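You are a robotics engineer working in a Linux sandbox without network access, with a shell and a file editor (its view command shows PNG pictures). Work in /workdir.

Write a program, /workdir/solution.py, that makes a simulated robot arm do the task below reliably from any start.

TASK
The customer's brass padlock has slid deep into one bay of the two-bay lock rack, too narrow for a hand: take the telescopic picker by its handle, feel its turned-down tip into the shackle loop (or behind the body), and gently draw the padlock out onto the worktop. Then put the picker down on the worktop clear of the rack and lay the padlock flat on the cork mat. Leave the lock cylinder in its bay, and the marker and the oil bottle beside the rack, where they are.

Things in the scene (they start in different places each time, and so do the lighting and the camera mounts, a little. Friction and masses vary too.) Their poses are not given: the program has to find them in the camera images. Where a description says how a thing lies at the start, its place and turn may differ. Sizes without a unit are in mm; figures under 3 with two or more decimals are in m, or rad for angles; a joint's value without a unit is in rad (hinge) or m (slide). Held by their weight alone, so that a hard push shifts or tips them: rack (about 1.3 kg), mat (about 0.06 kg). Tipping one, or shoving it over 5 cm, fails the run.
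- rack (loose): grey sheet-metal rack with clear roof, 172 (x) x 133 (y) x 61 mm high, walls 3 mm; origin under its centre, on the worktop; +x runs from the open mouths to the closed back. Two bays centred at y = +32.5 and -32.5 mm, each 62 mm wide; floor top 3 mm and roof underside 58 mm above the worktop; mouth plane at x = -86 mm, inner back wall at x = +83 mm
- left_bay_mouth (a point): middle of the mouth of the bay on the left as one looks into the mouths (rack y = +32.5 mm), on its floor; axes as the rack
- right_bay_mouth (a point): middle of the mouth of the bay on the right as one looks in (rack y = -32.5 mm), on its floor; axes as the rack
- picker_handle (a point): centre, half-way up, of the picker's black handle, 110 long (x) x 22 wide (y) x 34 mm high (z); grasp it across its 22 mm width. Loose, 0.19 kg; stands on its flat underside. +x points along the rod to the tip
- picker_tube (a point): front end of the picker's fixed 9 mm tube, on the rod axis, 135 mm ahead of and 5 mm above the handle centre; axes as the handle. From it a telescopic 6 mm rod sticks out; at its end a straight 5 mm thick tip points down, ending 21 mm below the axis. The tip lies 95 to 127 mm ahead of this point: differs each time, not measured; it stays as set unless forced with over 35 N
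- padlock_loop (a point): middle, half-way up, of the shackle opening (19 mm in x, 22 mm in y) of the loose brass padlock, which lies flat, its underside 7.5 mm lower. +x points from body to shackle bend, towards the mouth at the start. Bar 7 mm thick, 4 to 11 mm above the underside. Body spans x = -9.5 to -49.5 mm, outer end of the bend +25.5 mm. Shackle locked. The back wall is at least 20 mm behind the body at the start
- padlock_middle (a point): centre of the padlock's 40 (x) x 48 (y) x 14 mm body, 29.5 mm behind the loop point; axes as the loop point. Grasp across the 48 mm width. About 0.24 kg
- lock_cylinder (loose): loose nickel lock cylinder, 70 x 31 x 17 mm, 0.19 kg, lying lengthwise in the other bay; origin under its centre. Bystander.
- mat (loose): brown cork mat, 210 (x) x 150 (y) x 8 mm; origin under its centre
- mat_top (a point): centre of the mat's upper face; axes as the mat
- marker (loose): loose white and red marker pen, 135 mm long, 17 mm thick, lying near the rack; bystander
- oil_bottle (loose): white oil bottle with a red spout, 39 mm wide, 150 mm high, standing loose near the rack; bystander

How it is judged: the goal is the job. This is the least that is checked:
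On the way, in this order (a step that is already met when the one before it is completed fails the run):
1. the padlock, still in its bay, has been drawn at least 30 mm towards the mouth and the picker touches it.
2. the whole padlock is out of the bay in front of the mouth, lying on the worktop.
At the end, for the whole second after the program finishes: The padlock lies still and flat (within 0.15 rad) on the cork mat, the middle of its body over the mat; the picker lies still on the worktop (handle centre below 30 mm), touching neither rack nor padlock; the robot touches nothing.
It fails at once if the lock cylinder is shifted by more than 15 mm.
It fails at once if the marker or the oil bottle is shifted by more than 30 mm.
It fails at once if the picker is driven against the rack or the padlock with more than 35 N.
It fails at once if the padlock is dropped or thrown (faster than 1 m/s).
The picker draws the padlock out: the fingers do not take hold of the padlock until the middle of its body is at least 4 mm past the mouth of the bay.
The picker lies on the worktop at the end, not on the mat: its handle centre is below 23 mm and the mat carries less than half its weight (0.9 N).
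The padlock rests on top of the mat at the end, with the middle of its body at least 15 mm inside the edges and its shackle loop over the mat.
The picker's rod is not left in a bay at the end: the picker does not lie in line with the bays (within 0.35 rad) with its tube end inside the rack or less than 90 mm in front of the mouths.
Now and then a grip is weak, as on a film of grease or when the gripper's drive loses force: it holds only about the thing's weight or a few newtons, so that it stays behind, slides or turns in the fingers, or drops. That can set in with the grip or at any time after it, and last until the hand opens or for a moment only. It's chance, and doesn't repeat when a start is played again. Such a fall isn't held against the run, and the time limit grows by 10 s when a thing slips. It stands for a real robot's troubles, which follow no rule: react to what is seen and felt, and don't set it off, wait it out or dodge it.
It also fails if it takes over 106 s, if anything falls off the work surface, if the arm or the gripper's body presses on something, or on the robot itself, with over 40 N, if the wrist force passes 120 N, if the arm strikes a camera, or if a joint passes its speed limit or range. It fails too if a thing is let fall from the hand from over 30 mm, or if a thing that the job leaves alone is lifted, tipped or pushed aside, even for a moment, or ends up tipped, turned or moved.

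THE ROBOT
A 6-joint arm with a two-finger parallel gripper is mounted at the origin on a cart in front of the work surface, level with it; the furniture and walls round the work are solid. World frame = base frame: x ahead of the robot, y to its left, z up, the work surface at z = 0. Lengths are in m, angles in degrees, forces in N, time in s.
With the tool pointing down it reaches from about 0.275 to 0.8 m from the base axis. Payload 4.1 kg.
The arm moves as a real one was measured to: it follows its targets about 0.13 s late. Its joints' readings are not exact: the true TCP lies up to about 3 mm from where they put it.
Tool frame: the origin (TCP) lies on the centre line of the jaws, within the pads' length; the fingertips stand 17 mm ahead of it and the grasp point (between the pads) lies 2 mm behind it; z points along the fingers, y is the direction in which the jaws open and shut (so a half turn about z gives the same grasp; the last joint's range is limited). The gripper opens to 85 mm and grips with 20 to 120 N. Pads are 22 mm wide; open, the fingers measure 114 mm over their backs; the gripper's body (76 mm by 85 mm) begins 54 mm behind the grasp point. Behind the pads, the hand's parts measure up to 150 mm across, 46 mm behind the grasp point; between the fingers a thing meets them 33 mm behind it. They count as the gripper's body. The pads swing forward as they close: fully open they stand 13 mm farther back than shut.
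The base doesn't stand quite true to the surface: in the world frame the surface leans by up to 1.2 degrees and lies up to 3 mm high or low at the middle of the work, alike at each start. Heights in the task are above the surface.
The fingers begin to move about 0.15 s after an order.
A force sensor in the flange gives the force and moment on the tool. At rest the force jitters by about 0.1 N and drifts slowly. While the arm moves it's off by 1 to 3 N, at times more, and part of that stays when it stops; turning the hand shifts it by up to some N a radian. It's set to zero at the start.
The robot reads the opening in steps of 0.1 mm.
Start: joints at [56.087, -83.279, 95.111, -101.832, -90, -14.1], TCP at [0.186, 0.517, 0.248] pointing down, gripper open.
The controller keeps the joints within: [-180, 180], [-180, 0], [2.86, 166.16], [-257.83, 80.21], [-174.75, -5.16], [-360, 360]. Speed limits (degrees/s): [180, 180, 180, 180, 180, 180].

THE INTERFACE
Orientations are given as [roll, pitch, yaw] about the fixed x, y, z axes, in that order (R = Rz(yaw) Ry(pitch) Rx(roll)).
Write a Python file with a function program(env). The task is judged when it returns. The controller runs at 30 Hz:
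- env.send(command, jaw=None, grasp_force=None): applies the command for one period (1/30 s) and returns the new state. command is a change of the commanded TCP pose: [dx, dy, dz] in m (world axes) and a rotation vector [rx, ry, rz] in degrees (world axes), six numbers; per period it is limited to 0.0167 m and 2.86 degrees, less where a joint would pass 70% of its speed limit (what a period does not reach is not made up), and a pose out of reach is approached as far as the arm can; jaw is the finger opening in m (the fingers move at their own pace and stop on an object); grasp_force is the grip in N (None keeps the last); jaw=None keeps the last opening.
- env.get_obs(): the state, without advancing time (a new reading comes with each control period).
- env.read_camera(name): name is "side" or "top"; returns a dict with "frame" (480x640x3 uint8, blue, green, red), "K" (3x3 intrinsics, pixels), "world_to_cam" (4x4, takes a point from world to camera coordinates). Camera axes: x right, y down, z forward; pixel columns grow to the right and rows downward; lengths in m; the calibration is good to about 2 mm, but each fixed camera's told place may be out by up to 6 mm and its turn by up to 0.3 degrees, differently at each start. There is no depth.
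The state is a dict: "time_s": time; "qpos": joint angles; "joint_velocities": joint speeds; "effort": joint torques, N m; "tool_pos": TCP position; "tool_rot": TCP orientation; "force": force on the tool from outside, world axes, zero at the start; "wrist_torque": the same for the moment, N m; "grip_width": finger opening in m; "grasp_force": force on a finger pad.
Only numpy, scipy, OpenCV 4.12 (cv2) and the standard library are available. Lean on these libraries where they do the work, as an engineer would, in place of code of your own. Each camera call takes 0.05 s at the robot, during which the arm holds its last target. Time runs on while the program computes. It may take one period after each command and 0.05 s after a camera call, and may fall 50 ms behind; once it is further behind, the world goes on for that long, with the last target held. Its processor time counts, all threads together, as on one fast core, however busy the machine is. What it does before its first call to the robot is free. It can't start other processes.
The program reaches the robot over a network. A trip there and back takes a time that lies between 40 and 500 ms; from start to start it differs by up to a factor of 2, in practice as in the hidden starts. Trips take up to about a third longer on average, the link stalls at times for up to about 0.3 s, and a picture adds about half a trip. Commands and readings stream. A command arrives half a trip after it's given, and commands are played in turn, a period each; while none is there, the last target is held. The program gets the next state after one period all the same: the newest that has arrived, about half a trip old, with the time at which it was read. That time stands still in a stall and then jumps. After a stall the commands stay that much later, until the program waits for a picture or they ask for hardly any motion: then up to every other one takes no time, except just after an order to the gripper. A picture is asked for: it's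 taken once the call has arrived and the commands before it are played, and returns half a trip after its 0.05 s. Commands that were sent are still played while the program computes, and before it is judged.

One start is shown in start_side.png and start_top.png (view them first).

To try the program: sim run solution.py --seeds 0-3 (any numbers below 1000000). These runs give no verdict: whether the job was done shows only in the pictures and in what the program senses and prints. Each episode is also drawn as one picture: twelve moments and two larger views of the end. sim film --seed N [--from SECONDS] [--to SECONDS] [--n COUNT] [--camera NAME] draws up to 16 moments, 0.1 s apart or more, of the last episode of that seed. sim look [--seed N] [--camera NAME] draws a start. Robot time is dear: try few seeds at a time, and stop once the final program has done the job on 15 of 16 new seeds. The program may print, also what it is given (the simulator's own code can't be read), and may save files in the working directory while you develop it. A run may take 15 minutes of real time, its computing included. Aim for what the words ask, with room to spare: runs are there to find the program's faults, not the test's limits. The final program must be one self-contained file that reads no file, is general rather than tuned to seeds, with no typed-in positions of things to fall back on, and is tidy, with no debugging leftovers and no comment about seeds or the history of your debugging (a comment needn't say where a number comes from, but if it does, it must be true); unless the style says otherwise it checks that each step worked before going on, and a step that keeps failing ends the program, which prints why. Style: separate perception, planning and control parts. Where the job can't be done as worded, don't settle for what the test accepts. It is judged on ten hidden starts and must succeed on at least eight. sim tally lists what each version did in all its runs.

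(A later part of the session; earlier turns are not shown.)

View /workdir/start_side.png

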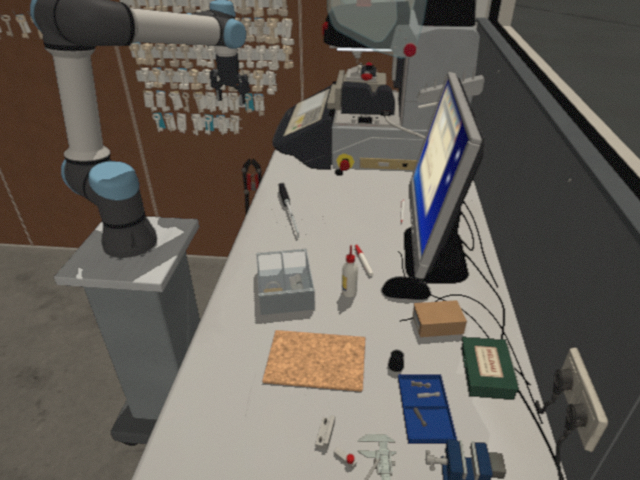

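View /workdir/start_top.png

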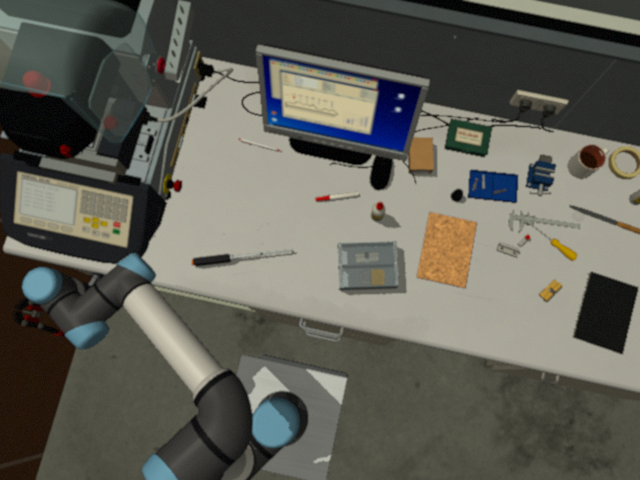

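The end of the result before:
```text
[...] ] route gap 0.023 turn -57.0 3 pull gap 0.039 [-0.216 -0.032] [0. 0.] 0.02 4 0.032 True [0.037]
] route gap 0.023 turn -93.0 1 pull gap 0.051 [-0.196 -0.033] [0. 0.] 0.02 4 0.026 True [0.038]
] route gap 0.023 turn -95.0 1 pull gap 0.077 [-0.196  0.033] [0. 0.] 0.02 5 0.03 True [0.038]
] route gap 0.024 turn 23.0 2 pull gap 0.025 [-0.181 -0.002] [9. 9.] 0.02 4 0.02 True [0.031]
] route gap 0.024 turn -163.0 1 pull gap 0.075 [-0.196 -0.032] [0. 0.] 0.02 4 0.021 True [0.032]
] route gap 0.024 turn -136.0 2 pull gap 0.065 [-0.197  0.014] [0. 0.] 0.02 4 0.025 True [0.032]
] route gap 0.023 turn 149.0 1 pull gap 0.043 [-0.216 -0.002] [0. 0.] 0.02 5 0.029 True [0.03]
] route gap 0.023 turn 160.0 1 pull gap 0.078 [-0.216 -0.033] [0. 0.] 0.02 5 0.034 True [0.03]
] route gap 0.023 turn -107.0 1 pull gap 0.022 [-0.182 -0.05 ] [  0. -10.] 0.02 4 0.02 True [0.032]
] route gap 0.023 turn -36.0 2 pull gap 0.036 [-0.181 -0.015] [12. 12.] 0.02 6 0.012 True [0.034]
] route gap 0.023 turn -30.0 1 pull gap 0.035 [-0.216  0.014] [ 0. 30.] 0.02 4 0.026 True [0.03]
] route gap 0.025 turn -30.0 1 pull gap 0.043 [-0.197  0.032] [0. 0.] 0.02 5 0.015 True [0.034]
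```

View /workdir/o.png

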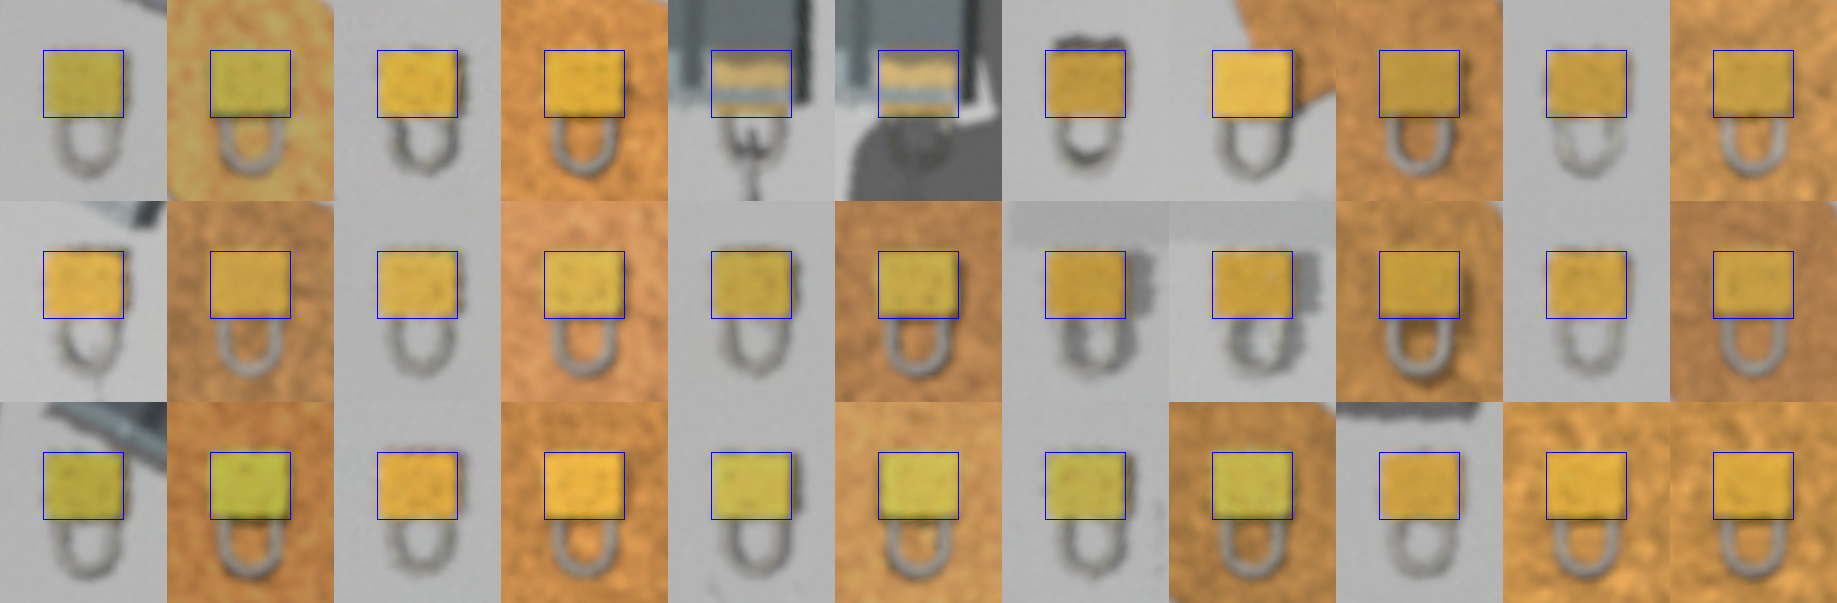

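```bash
cd /workdir; sim run solution.py --seeds 2000-2007 | grep -v drawn; sim tally | tail -1; ls pics | grep _200
```

```text
seed 2000: ran (53.43 s, 1.18 s of it while the program computed)
  peaks (forces smoothed over 0.04 s; joint_speed as a share of its limit): {'wrist_N': 8.51, 'joint_speed': 0.48}
  printed:
     17.9 s  the tip is in the loop
     35.7 s  the padlock is 58 mm past the mouth, the picker is put aside
     51.8 s  the padlock is 57 mm inside the mat's edges
     51.8 s  done: the padlock lies on the mat and the picker on the worktop
seed 2001: ran (47.63 s, 0.9 s of it while the program computed)
  peaks (forces smoothed over 0.04 s; joint_speed as a share of its limit): {'wrist_N': 5.71, 'joint_speed': 0.37}
  printed:
     15.3 s  the tip is in the loop
     30.1 s  the padlock is 65 mm past the mouth, the picker is put aside
     45.9 s  the padlock is 60 mm inside the mat's edges
     45.9 s  done: the padlock lies on the mat and the picker on the worktop
seed 2002: ran (54.65 s, 0.75 s of it while the program computed)
  peaks (forces smoothed over 0.04 s; joint_speed as a share of its limit): {'wrist_N': 10.45, 'joint_speed': 0.28}
  printed:
     14.6 s  the tip is in the loop
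     29.1 s  the padlock is 65 mm past the mouth, the picker is put aside
     36.1 s  the grip is lost (opening 39 mm); breaking off
     36.1 s  the grip is lost (opening 39 mm); letting go
     39.3 s  the padlock is 320 mm outside the mat's edges
     53.1 s  the padlock is 58 mm inside the mat's edges
     53.1 s  done: the padlock lies on the mat and the picker on the worktop
seed 2003: ran (52.61 s, 0.53 s of it while the program computed)
  peaks (forces smoothed over 0.04 s; joint_speed as a share of its limit): {'wrist_N': 7.04, 'joint_speed': 0.36}
  printed:
     18.1 s  the tip is in the loop
     33.3 s  the padlock is 62 mm past the mouth, the picker is put aside
     50.9 s  the padlock is 58 mm inside the mat's edges
     50.9 s  done: the padlock lies on the mat and the picker on the worktop
seed 2004: ran (49.23 s, 0.69 s of it while the program computed)
  peaks (forces smoothed over 0.04 s; joint_speed as a share of its limit): {'wrist_N': 7.01, 'joint_speed': 0.31}
  printed:
     15.3 s  the tip is in the loop
     30.3 s  the padlock is 49 mm past the mouth, the picker is put aside
     47.6 s  the padlock is 71 mm inside the mat's edges
     47.6 s  done: the padlock lies on the mat and the picker on the worktop
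seed 2005: ran (47.53 s, 0.64 s of it while the program computed)
  peaks (forces smoothed over 0.04 s; joint_speed as a share of its limit): {'wrist_N': 7.29, 'joint_speed': 0.41}
  printed:
     14.2 s  the tip is in the loop
     28.5 s  the padlock is 64 mm past the mouth, the picker is put aside
     45.8 s  the padlock is 59 mm inside the mat's edges
     45.8 s  done: the padlock lies on the mat and the picker on the worktop
seed 2006: ran (51.81 s, 0.55 s of it while the program computed)
  peaks (forces smoothed over 0.04 s; joint_speed as a share of its limit): {'wrist_N': 8.12, 'joint_speed': 0.28}
  printed:
     16.6 s  the tip is in the loop
     33.1 s  the padlock is 64 mm past the mouth, the picker is put aside
     50.1 s  the padlock is 57 mm inside the mat's edges
     50.1 s  done: the padlock lies on the mat and the picker on the worktop
seed 2007: ran (47.18 s, 0.61 s of it while the program computed)
  peaks (forces smoothed over 0.04 s; joint_speed as a share of its limit): {'wrist_N': 6.42, 'joint_speed': 0.32}
  printed:
     14.2 s  the tip is in the loop
     28.1 s  the padlock is 64 mm past the mouth, the picker is put aside
     45.6 s  the padlock is 71 mm inside the mat's edges
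     45.6 s  done: the padlock lies on the mat and the picker on the worktop
8 run
version 13, solution.py as it stands: 8 runs, on seeds 2000-2007; peak wrist force 10 N, highest fall 0 mm, largest shift of a thing to be left alone 0 mm
film_49_2000.png
film_49_2001.png
film_49_2002.png
film_49_2003.png
film_49_2004.png
film_49_2005.png
film_49_2006.png
film_49_2007.png
```

```bash
cd /workdir; sim film --seed 2002 --from 34.4 --to 37.4 --n 9 --camera side; cat p_head.py p_perc.py p_plan.py p_ctl.py p_job.py | cmp - solution.py && echo same; sim tally | tail -1
```

View /workdir/pics/film_49_2002.png

```text
picture: /workdir/pics/part_2_2002.png
same
version 13, solution.py as it stands: 8 runs, on seeds 2000-2007; peak wrist force 10 N, highest fall 0 mm, largest shift of a thing to be left alone 0 mm
```

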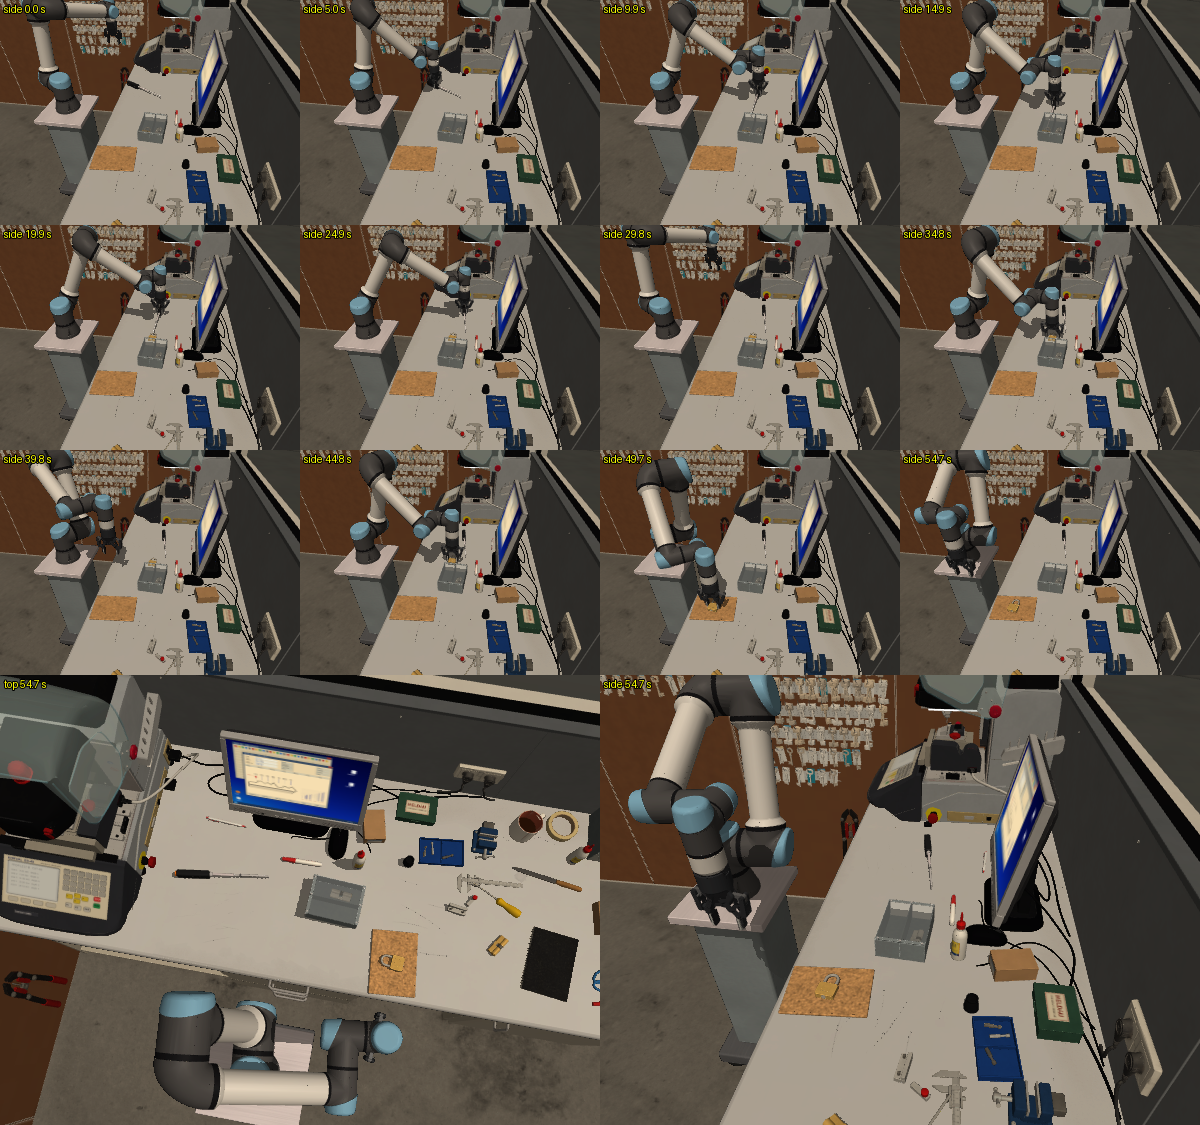

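View /workdir/pics/part_2_2002.png

```bash
cd /workdir; sim run solution.py --seeds 2008-2015 | grep -v drawn; sim tally | tail -1
python3 - <<'E'
import cv2,glob,numpy as np
ims=[]
for s in range(2000,2016):
    a=cv2.imread(sorted(glob.glob(f'pics/film_*_{s}.png'))[-1])[795:1015,90:480]
    a=cv2.resize(a,None,fx=1.2,fy=1.2,interpolation=2);cv2.putText(a,str(s),(5,255),0,.6,(0,255,255),2);ims.append(a)
cv2.imwrite('o.png',np.vstack([np.hstack(ims[i:i+4]) for i in range(0,16,4)]))
E
```

View /workdir/o.png

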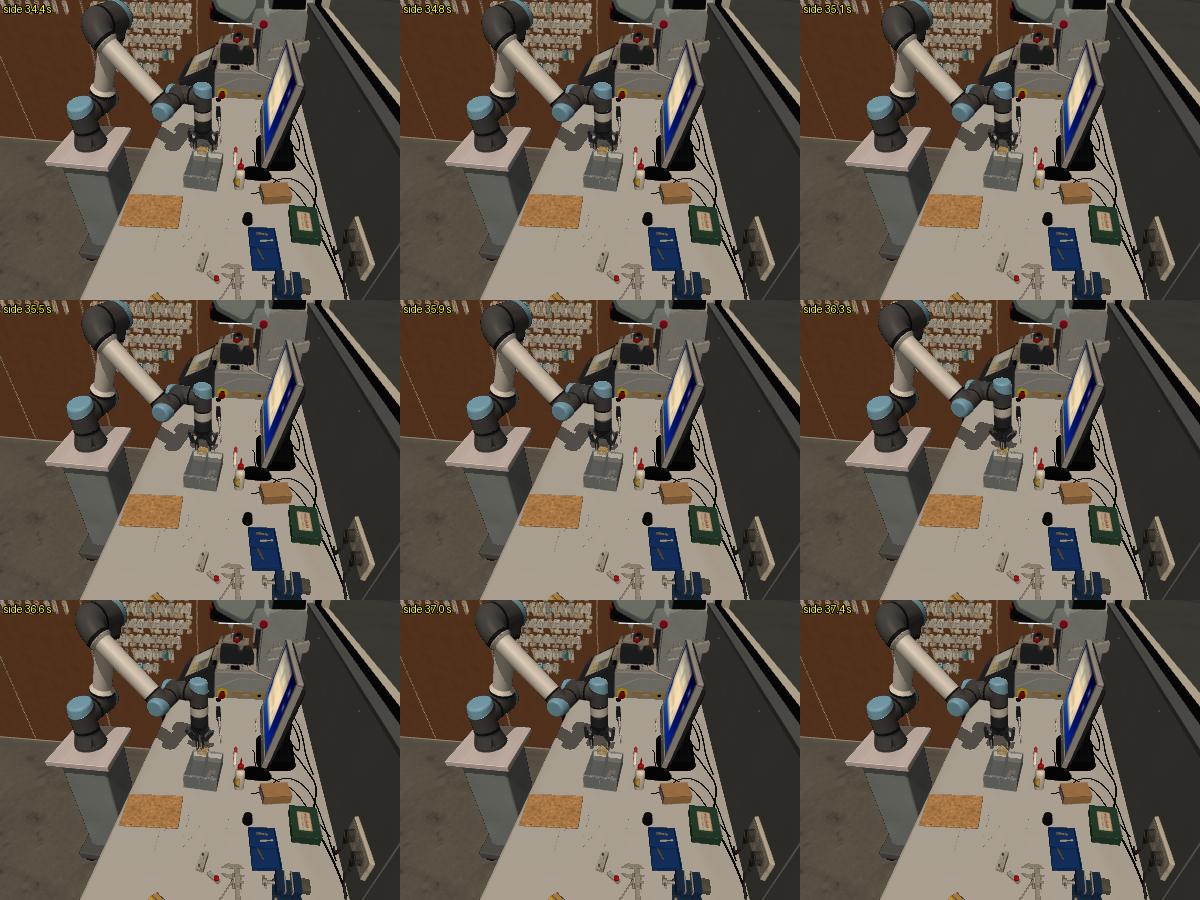

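```text
seed 2008: ran (48.28 s, 1.06 s of it while the program computed)
  peaks (forces smoothed over 0.04 s; joint_speed as a share of its limit): {'wrist_N': 7.64, 'joint_speed': 0.33}
  printed:
     15.2 s  the tip is in the loop
     30.7 s  the padlock is 65 mm past the mouth, the picker is put aside
     46.6 s  the padlock is 58 mm inside the mat's edges
     46.6 s  done: the padlock lies on the mat and the picker on the worktop
seed 2009: ran (52.58 s, 1.31 s of it while the program computed)
  peaks (forces smoothed over 0.04 s; joint_speed as a share of its limit): {'wrist_N': 5.76, 'joint_speed': 0.33}
  printed:
     17.3 s  the tip is in the loop
     32.6 s  the padlock is 62 mm past the mouth, the picker is put aside
     50.9 s  the padlock is 68 mm inside the mat's edges
     50.9 s  done: the padlock lies on the mat and the picker on the worktop
seed 2010: ran (52.23 s, 1.23 s of it while the program computed)
  peaks (forces smoothed over 0.04 s; joint_speed as a share of its limit): {'wrist_N': 5.82, 'joint_speed': 0.3}
  printed:
     16.3 s  the tip is in the loop
     32.0 s  the padlock is 63 mm past the mouth, the picker is put aside
     50.6 s  the padlock is 71 mm inside the mat's edges
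     50.6 s  done: the padlock lies on the mat and the picker on the worktop
seed 2011: ran (67.95 s, 1.18 s of it while the program computed)
  peaks (forces smoothed over 0.04 s; joint_speed as a share of its limit): {'wrist_N': 11.83, 'joint_speed': 0.49}
  printed:
     12.1 s  the picker has moved in the fingers; breaking off
     19.3 s  the padlock is -116 mm past the mouth, the picker is not put aside
     32.2 s  the tip is in the loop
     49.5 s  the padlock is 52 mm past the mouth, the picker is put aside
     66.3 s  the padlock is 58 mm inside the mat's edges
     66.3 s  done: the padlock lies on the mat and the picker on the worktop
seed 2012: ran (44.63 s, 0.89 s of it while the program computed)
  peaks (forces smoothed over 0.04 s; joint_speed as a share of its limit): {'wrist_N': 6.94, 'joint_speed': 0.31}
  printed:
     13.1 s  the tip is in the loop
     25.8 s  the padlock is 64 mm past the mouth, the picker is put aside
     43.0 s  the padlock is 64 mm inside the mat's edges
     43.0 s  done: the padlock lies on the mat and the picker on the worktop
seed 2013: ran (47.75 s, 1.54 s of it while the program computed)
  peaks (forces smoothed over 0.04 s; joint_speed as a share of its limit): {'wrist_N': 27.06, 'joint_speed': 0.4}
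  printed:
     15.2 s  the tip is in the loop
     29.6 s  the padlock is 86 mm past the mouth, the picker is put aside
     46.0 s  the padlock is 59 mm inside the mat's edges
     46.0 s  done: the padlock lies on the mat and the picker on the worktop
seed 2014: ran (49.88 s, 1.1 s of it while the program computed)
  peaks (forces smoothed over 0.04 s; joint_speed as a share of its limit): {'wrist_N': 7.64, 'joint_speed': 0.38}
  printed:
     15.5 s  the tip is in the loop
     31.6 s  the padlock is 88 mm past the mouth, the picker is put aside
     48.3 s  the padlock is 59 mm inside the mat's edges
     48.3 s  done: the padlock lies on the mat and the picker on the worktop
seed 2015: ran (55.53 s, 1.01 s of it while the program computed)
  peaks (forces smoothed over 0.04 s; joint_speed as a share of its limit): {'wrist_N': 6.34, 'joint_speed': 0.33}
  printed:
     14.9 s  the tip is in the loop
     28.9 s  the padlock is 65 mm past the mouth, the picker is put aside
     35.3 s  the grip is lost (opening 44 mm); breaking off
     35.3 s  the grip is lost (opening 44 mm); letting go
     38.5 s  the padlock is 477 mm outside the mat's edges
     53.9 s  the padlock is 58 mm inside the mat's edges
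     53.9 s  done: the padlock lies on the mat and the picker on the worktop
8 run
version 13, solution.py as it stands: 16 runs, on seeds 2000-2015; peak wrist force 27 N, highest fall 0 mm, largest shift of a thing to be left alone 0 mm
```

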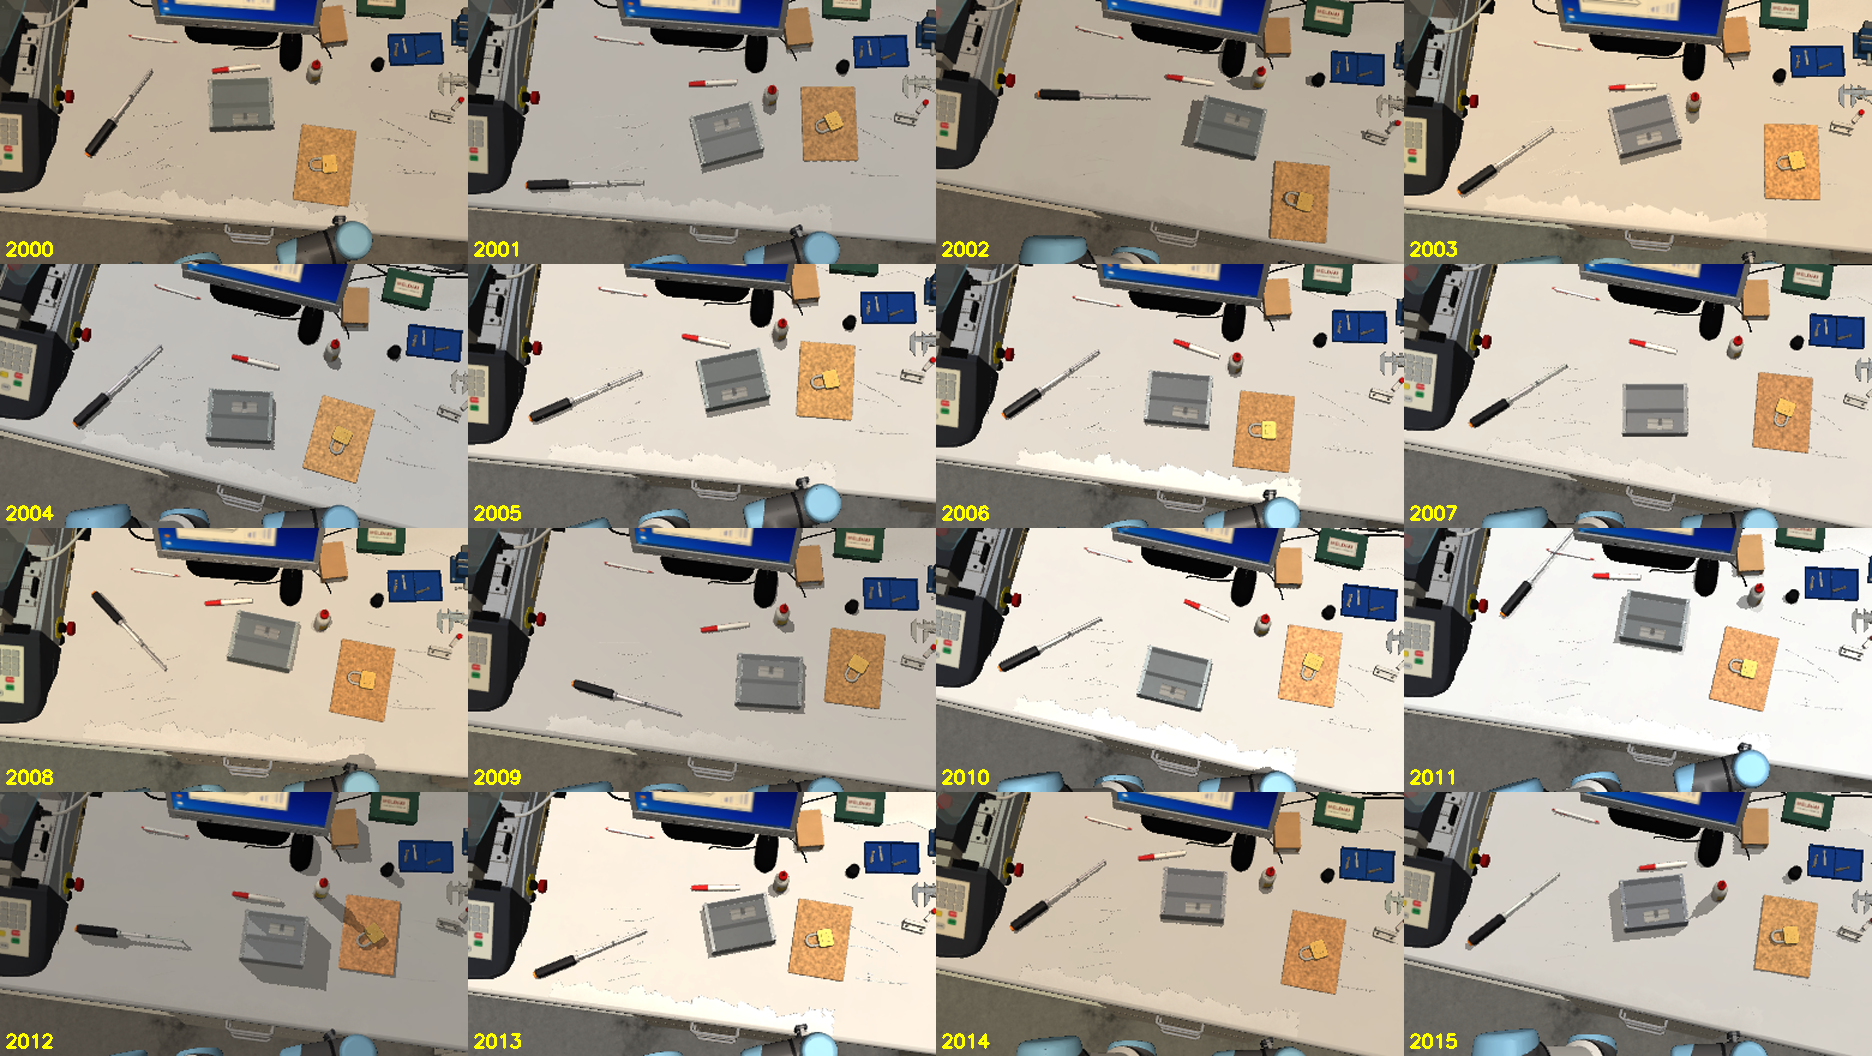

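```bash
cd /workdir; python3 - <<'E'
import cv2,glob,numpy as np
a=cv2.imread(sorted(glob.glob('pics/film_*_2011.png'))[-1])
f=lambda x:cv2.resize(x,(750,600),interpolation=2)
cv2.imwrite('o.png',np.hstack([f(a[760:900,130:305]),f(a[790:930,880:1055])]))
E
cp $(ls pics/film_*_2013.png | tail -1) o2.png; python3 -m pyflakes solution.py; grep -n -i -E 'seed|debug|dbg|open\(' solution.py; wc -l solution.py
```

View /workdir/o.png

View /workdir/o2.png

```text
1167 solution.py
```

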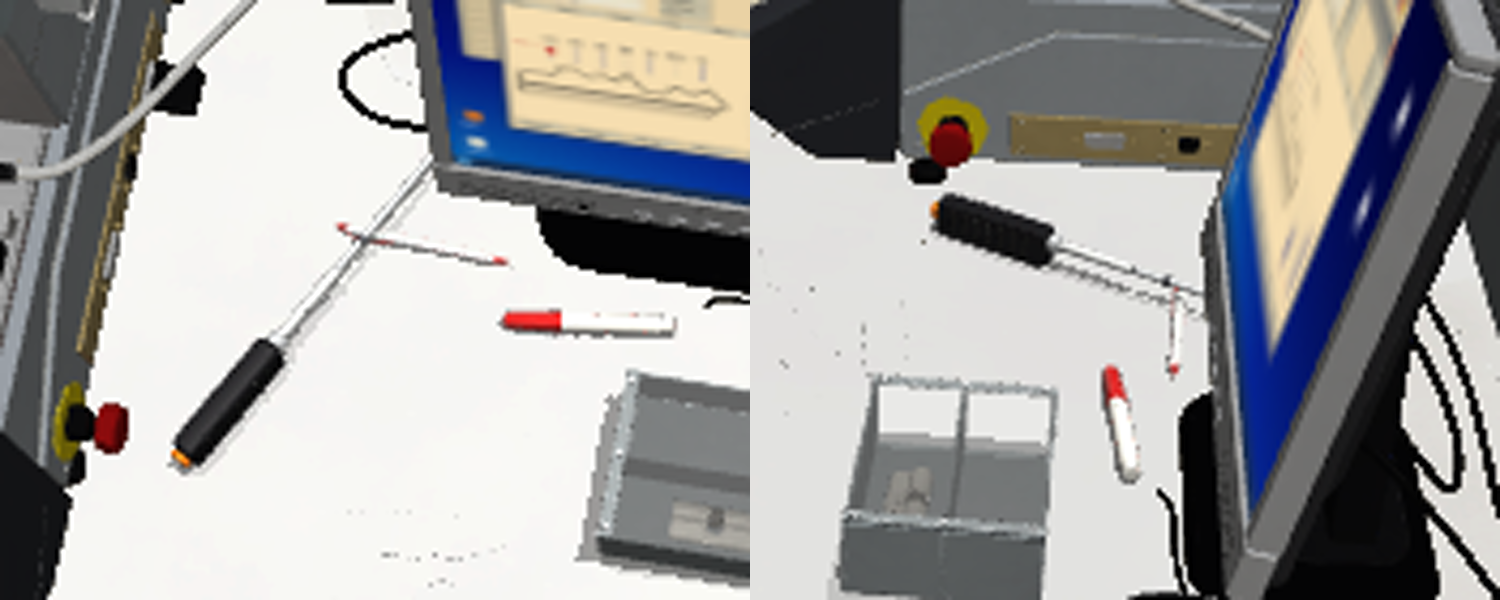

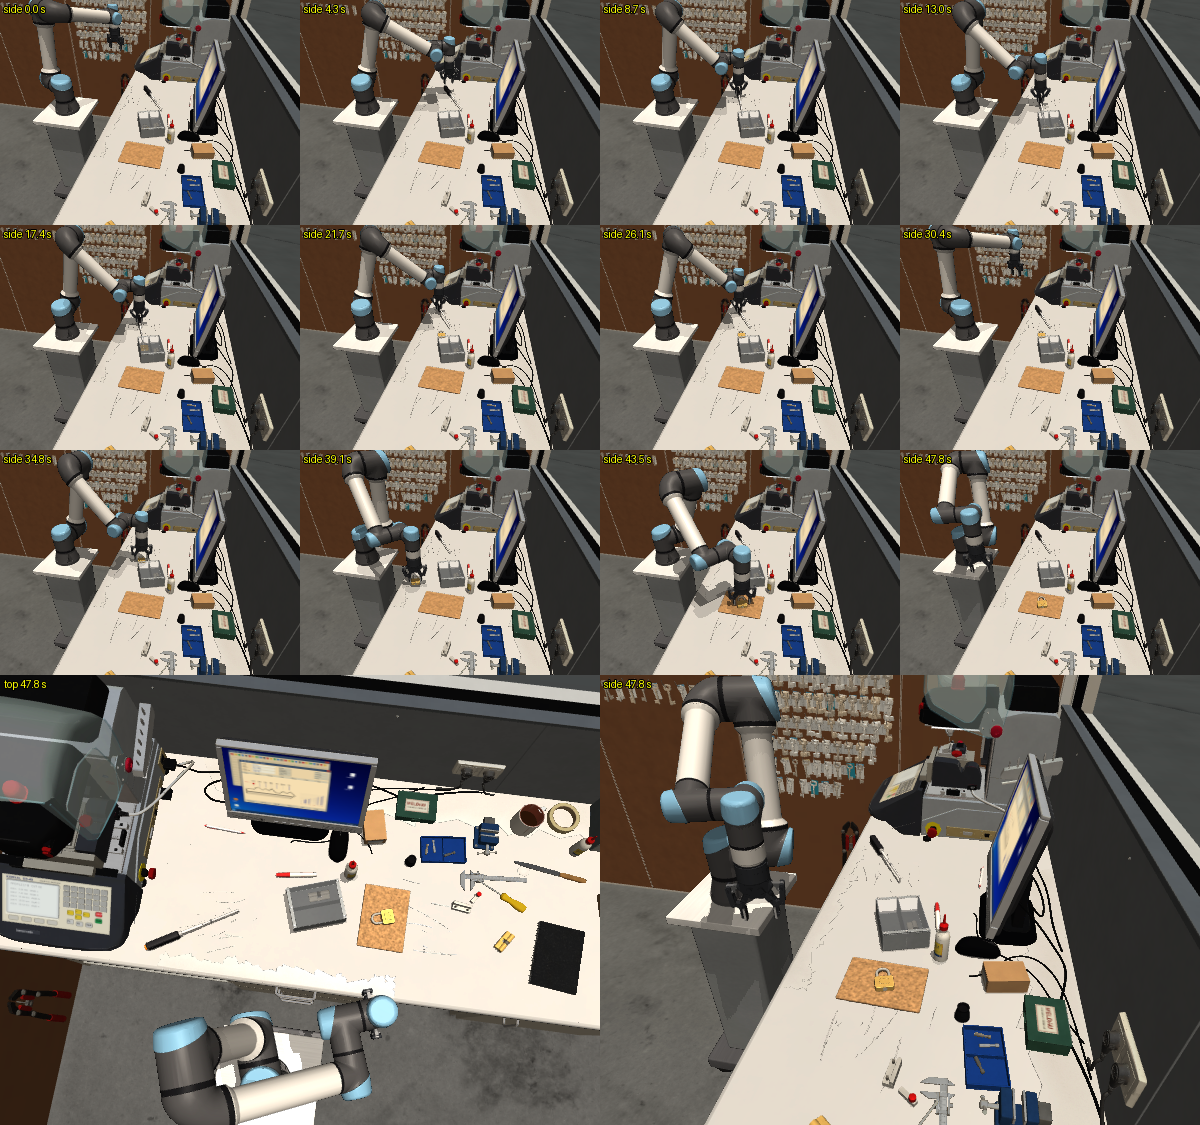

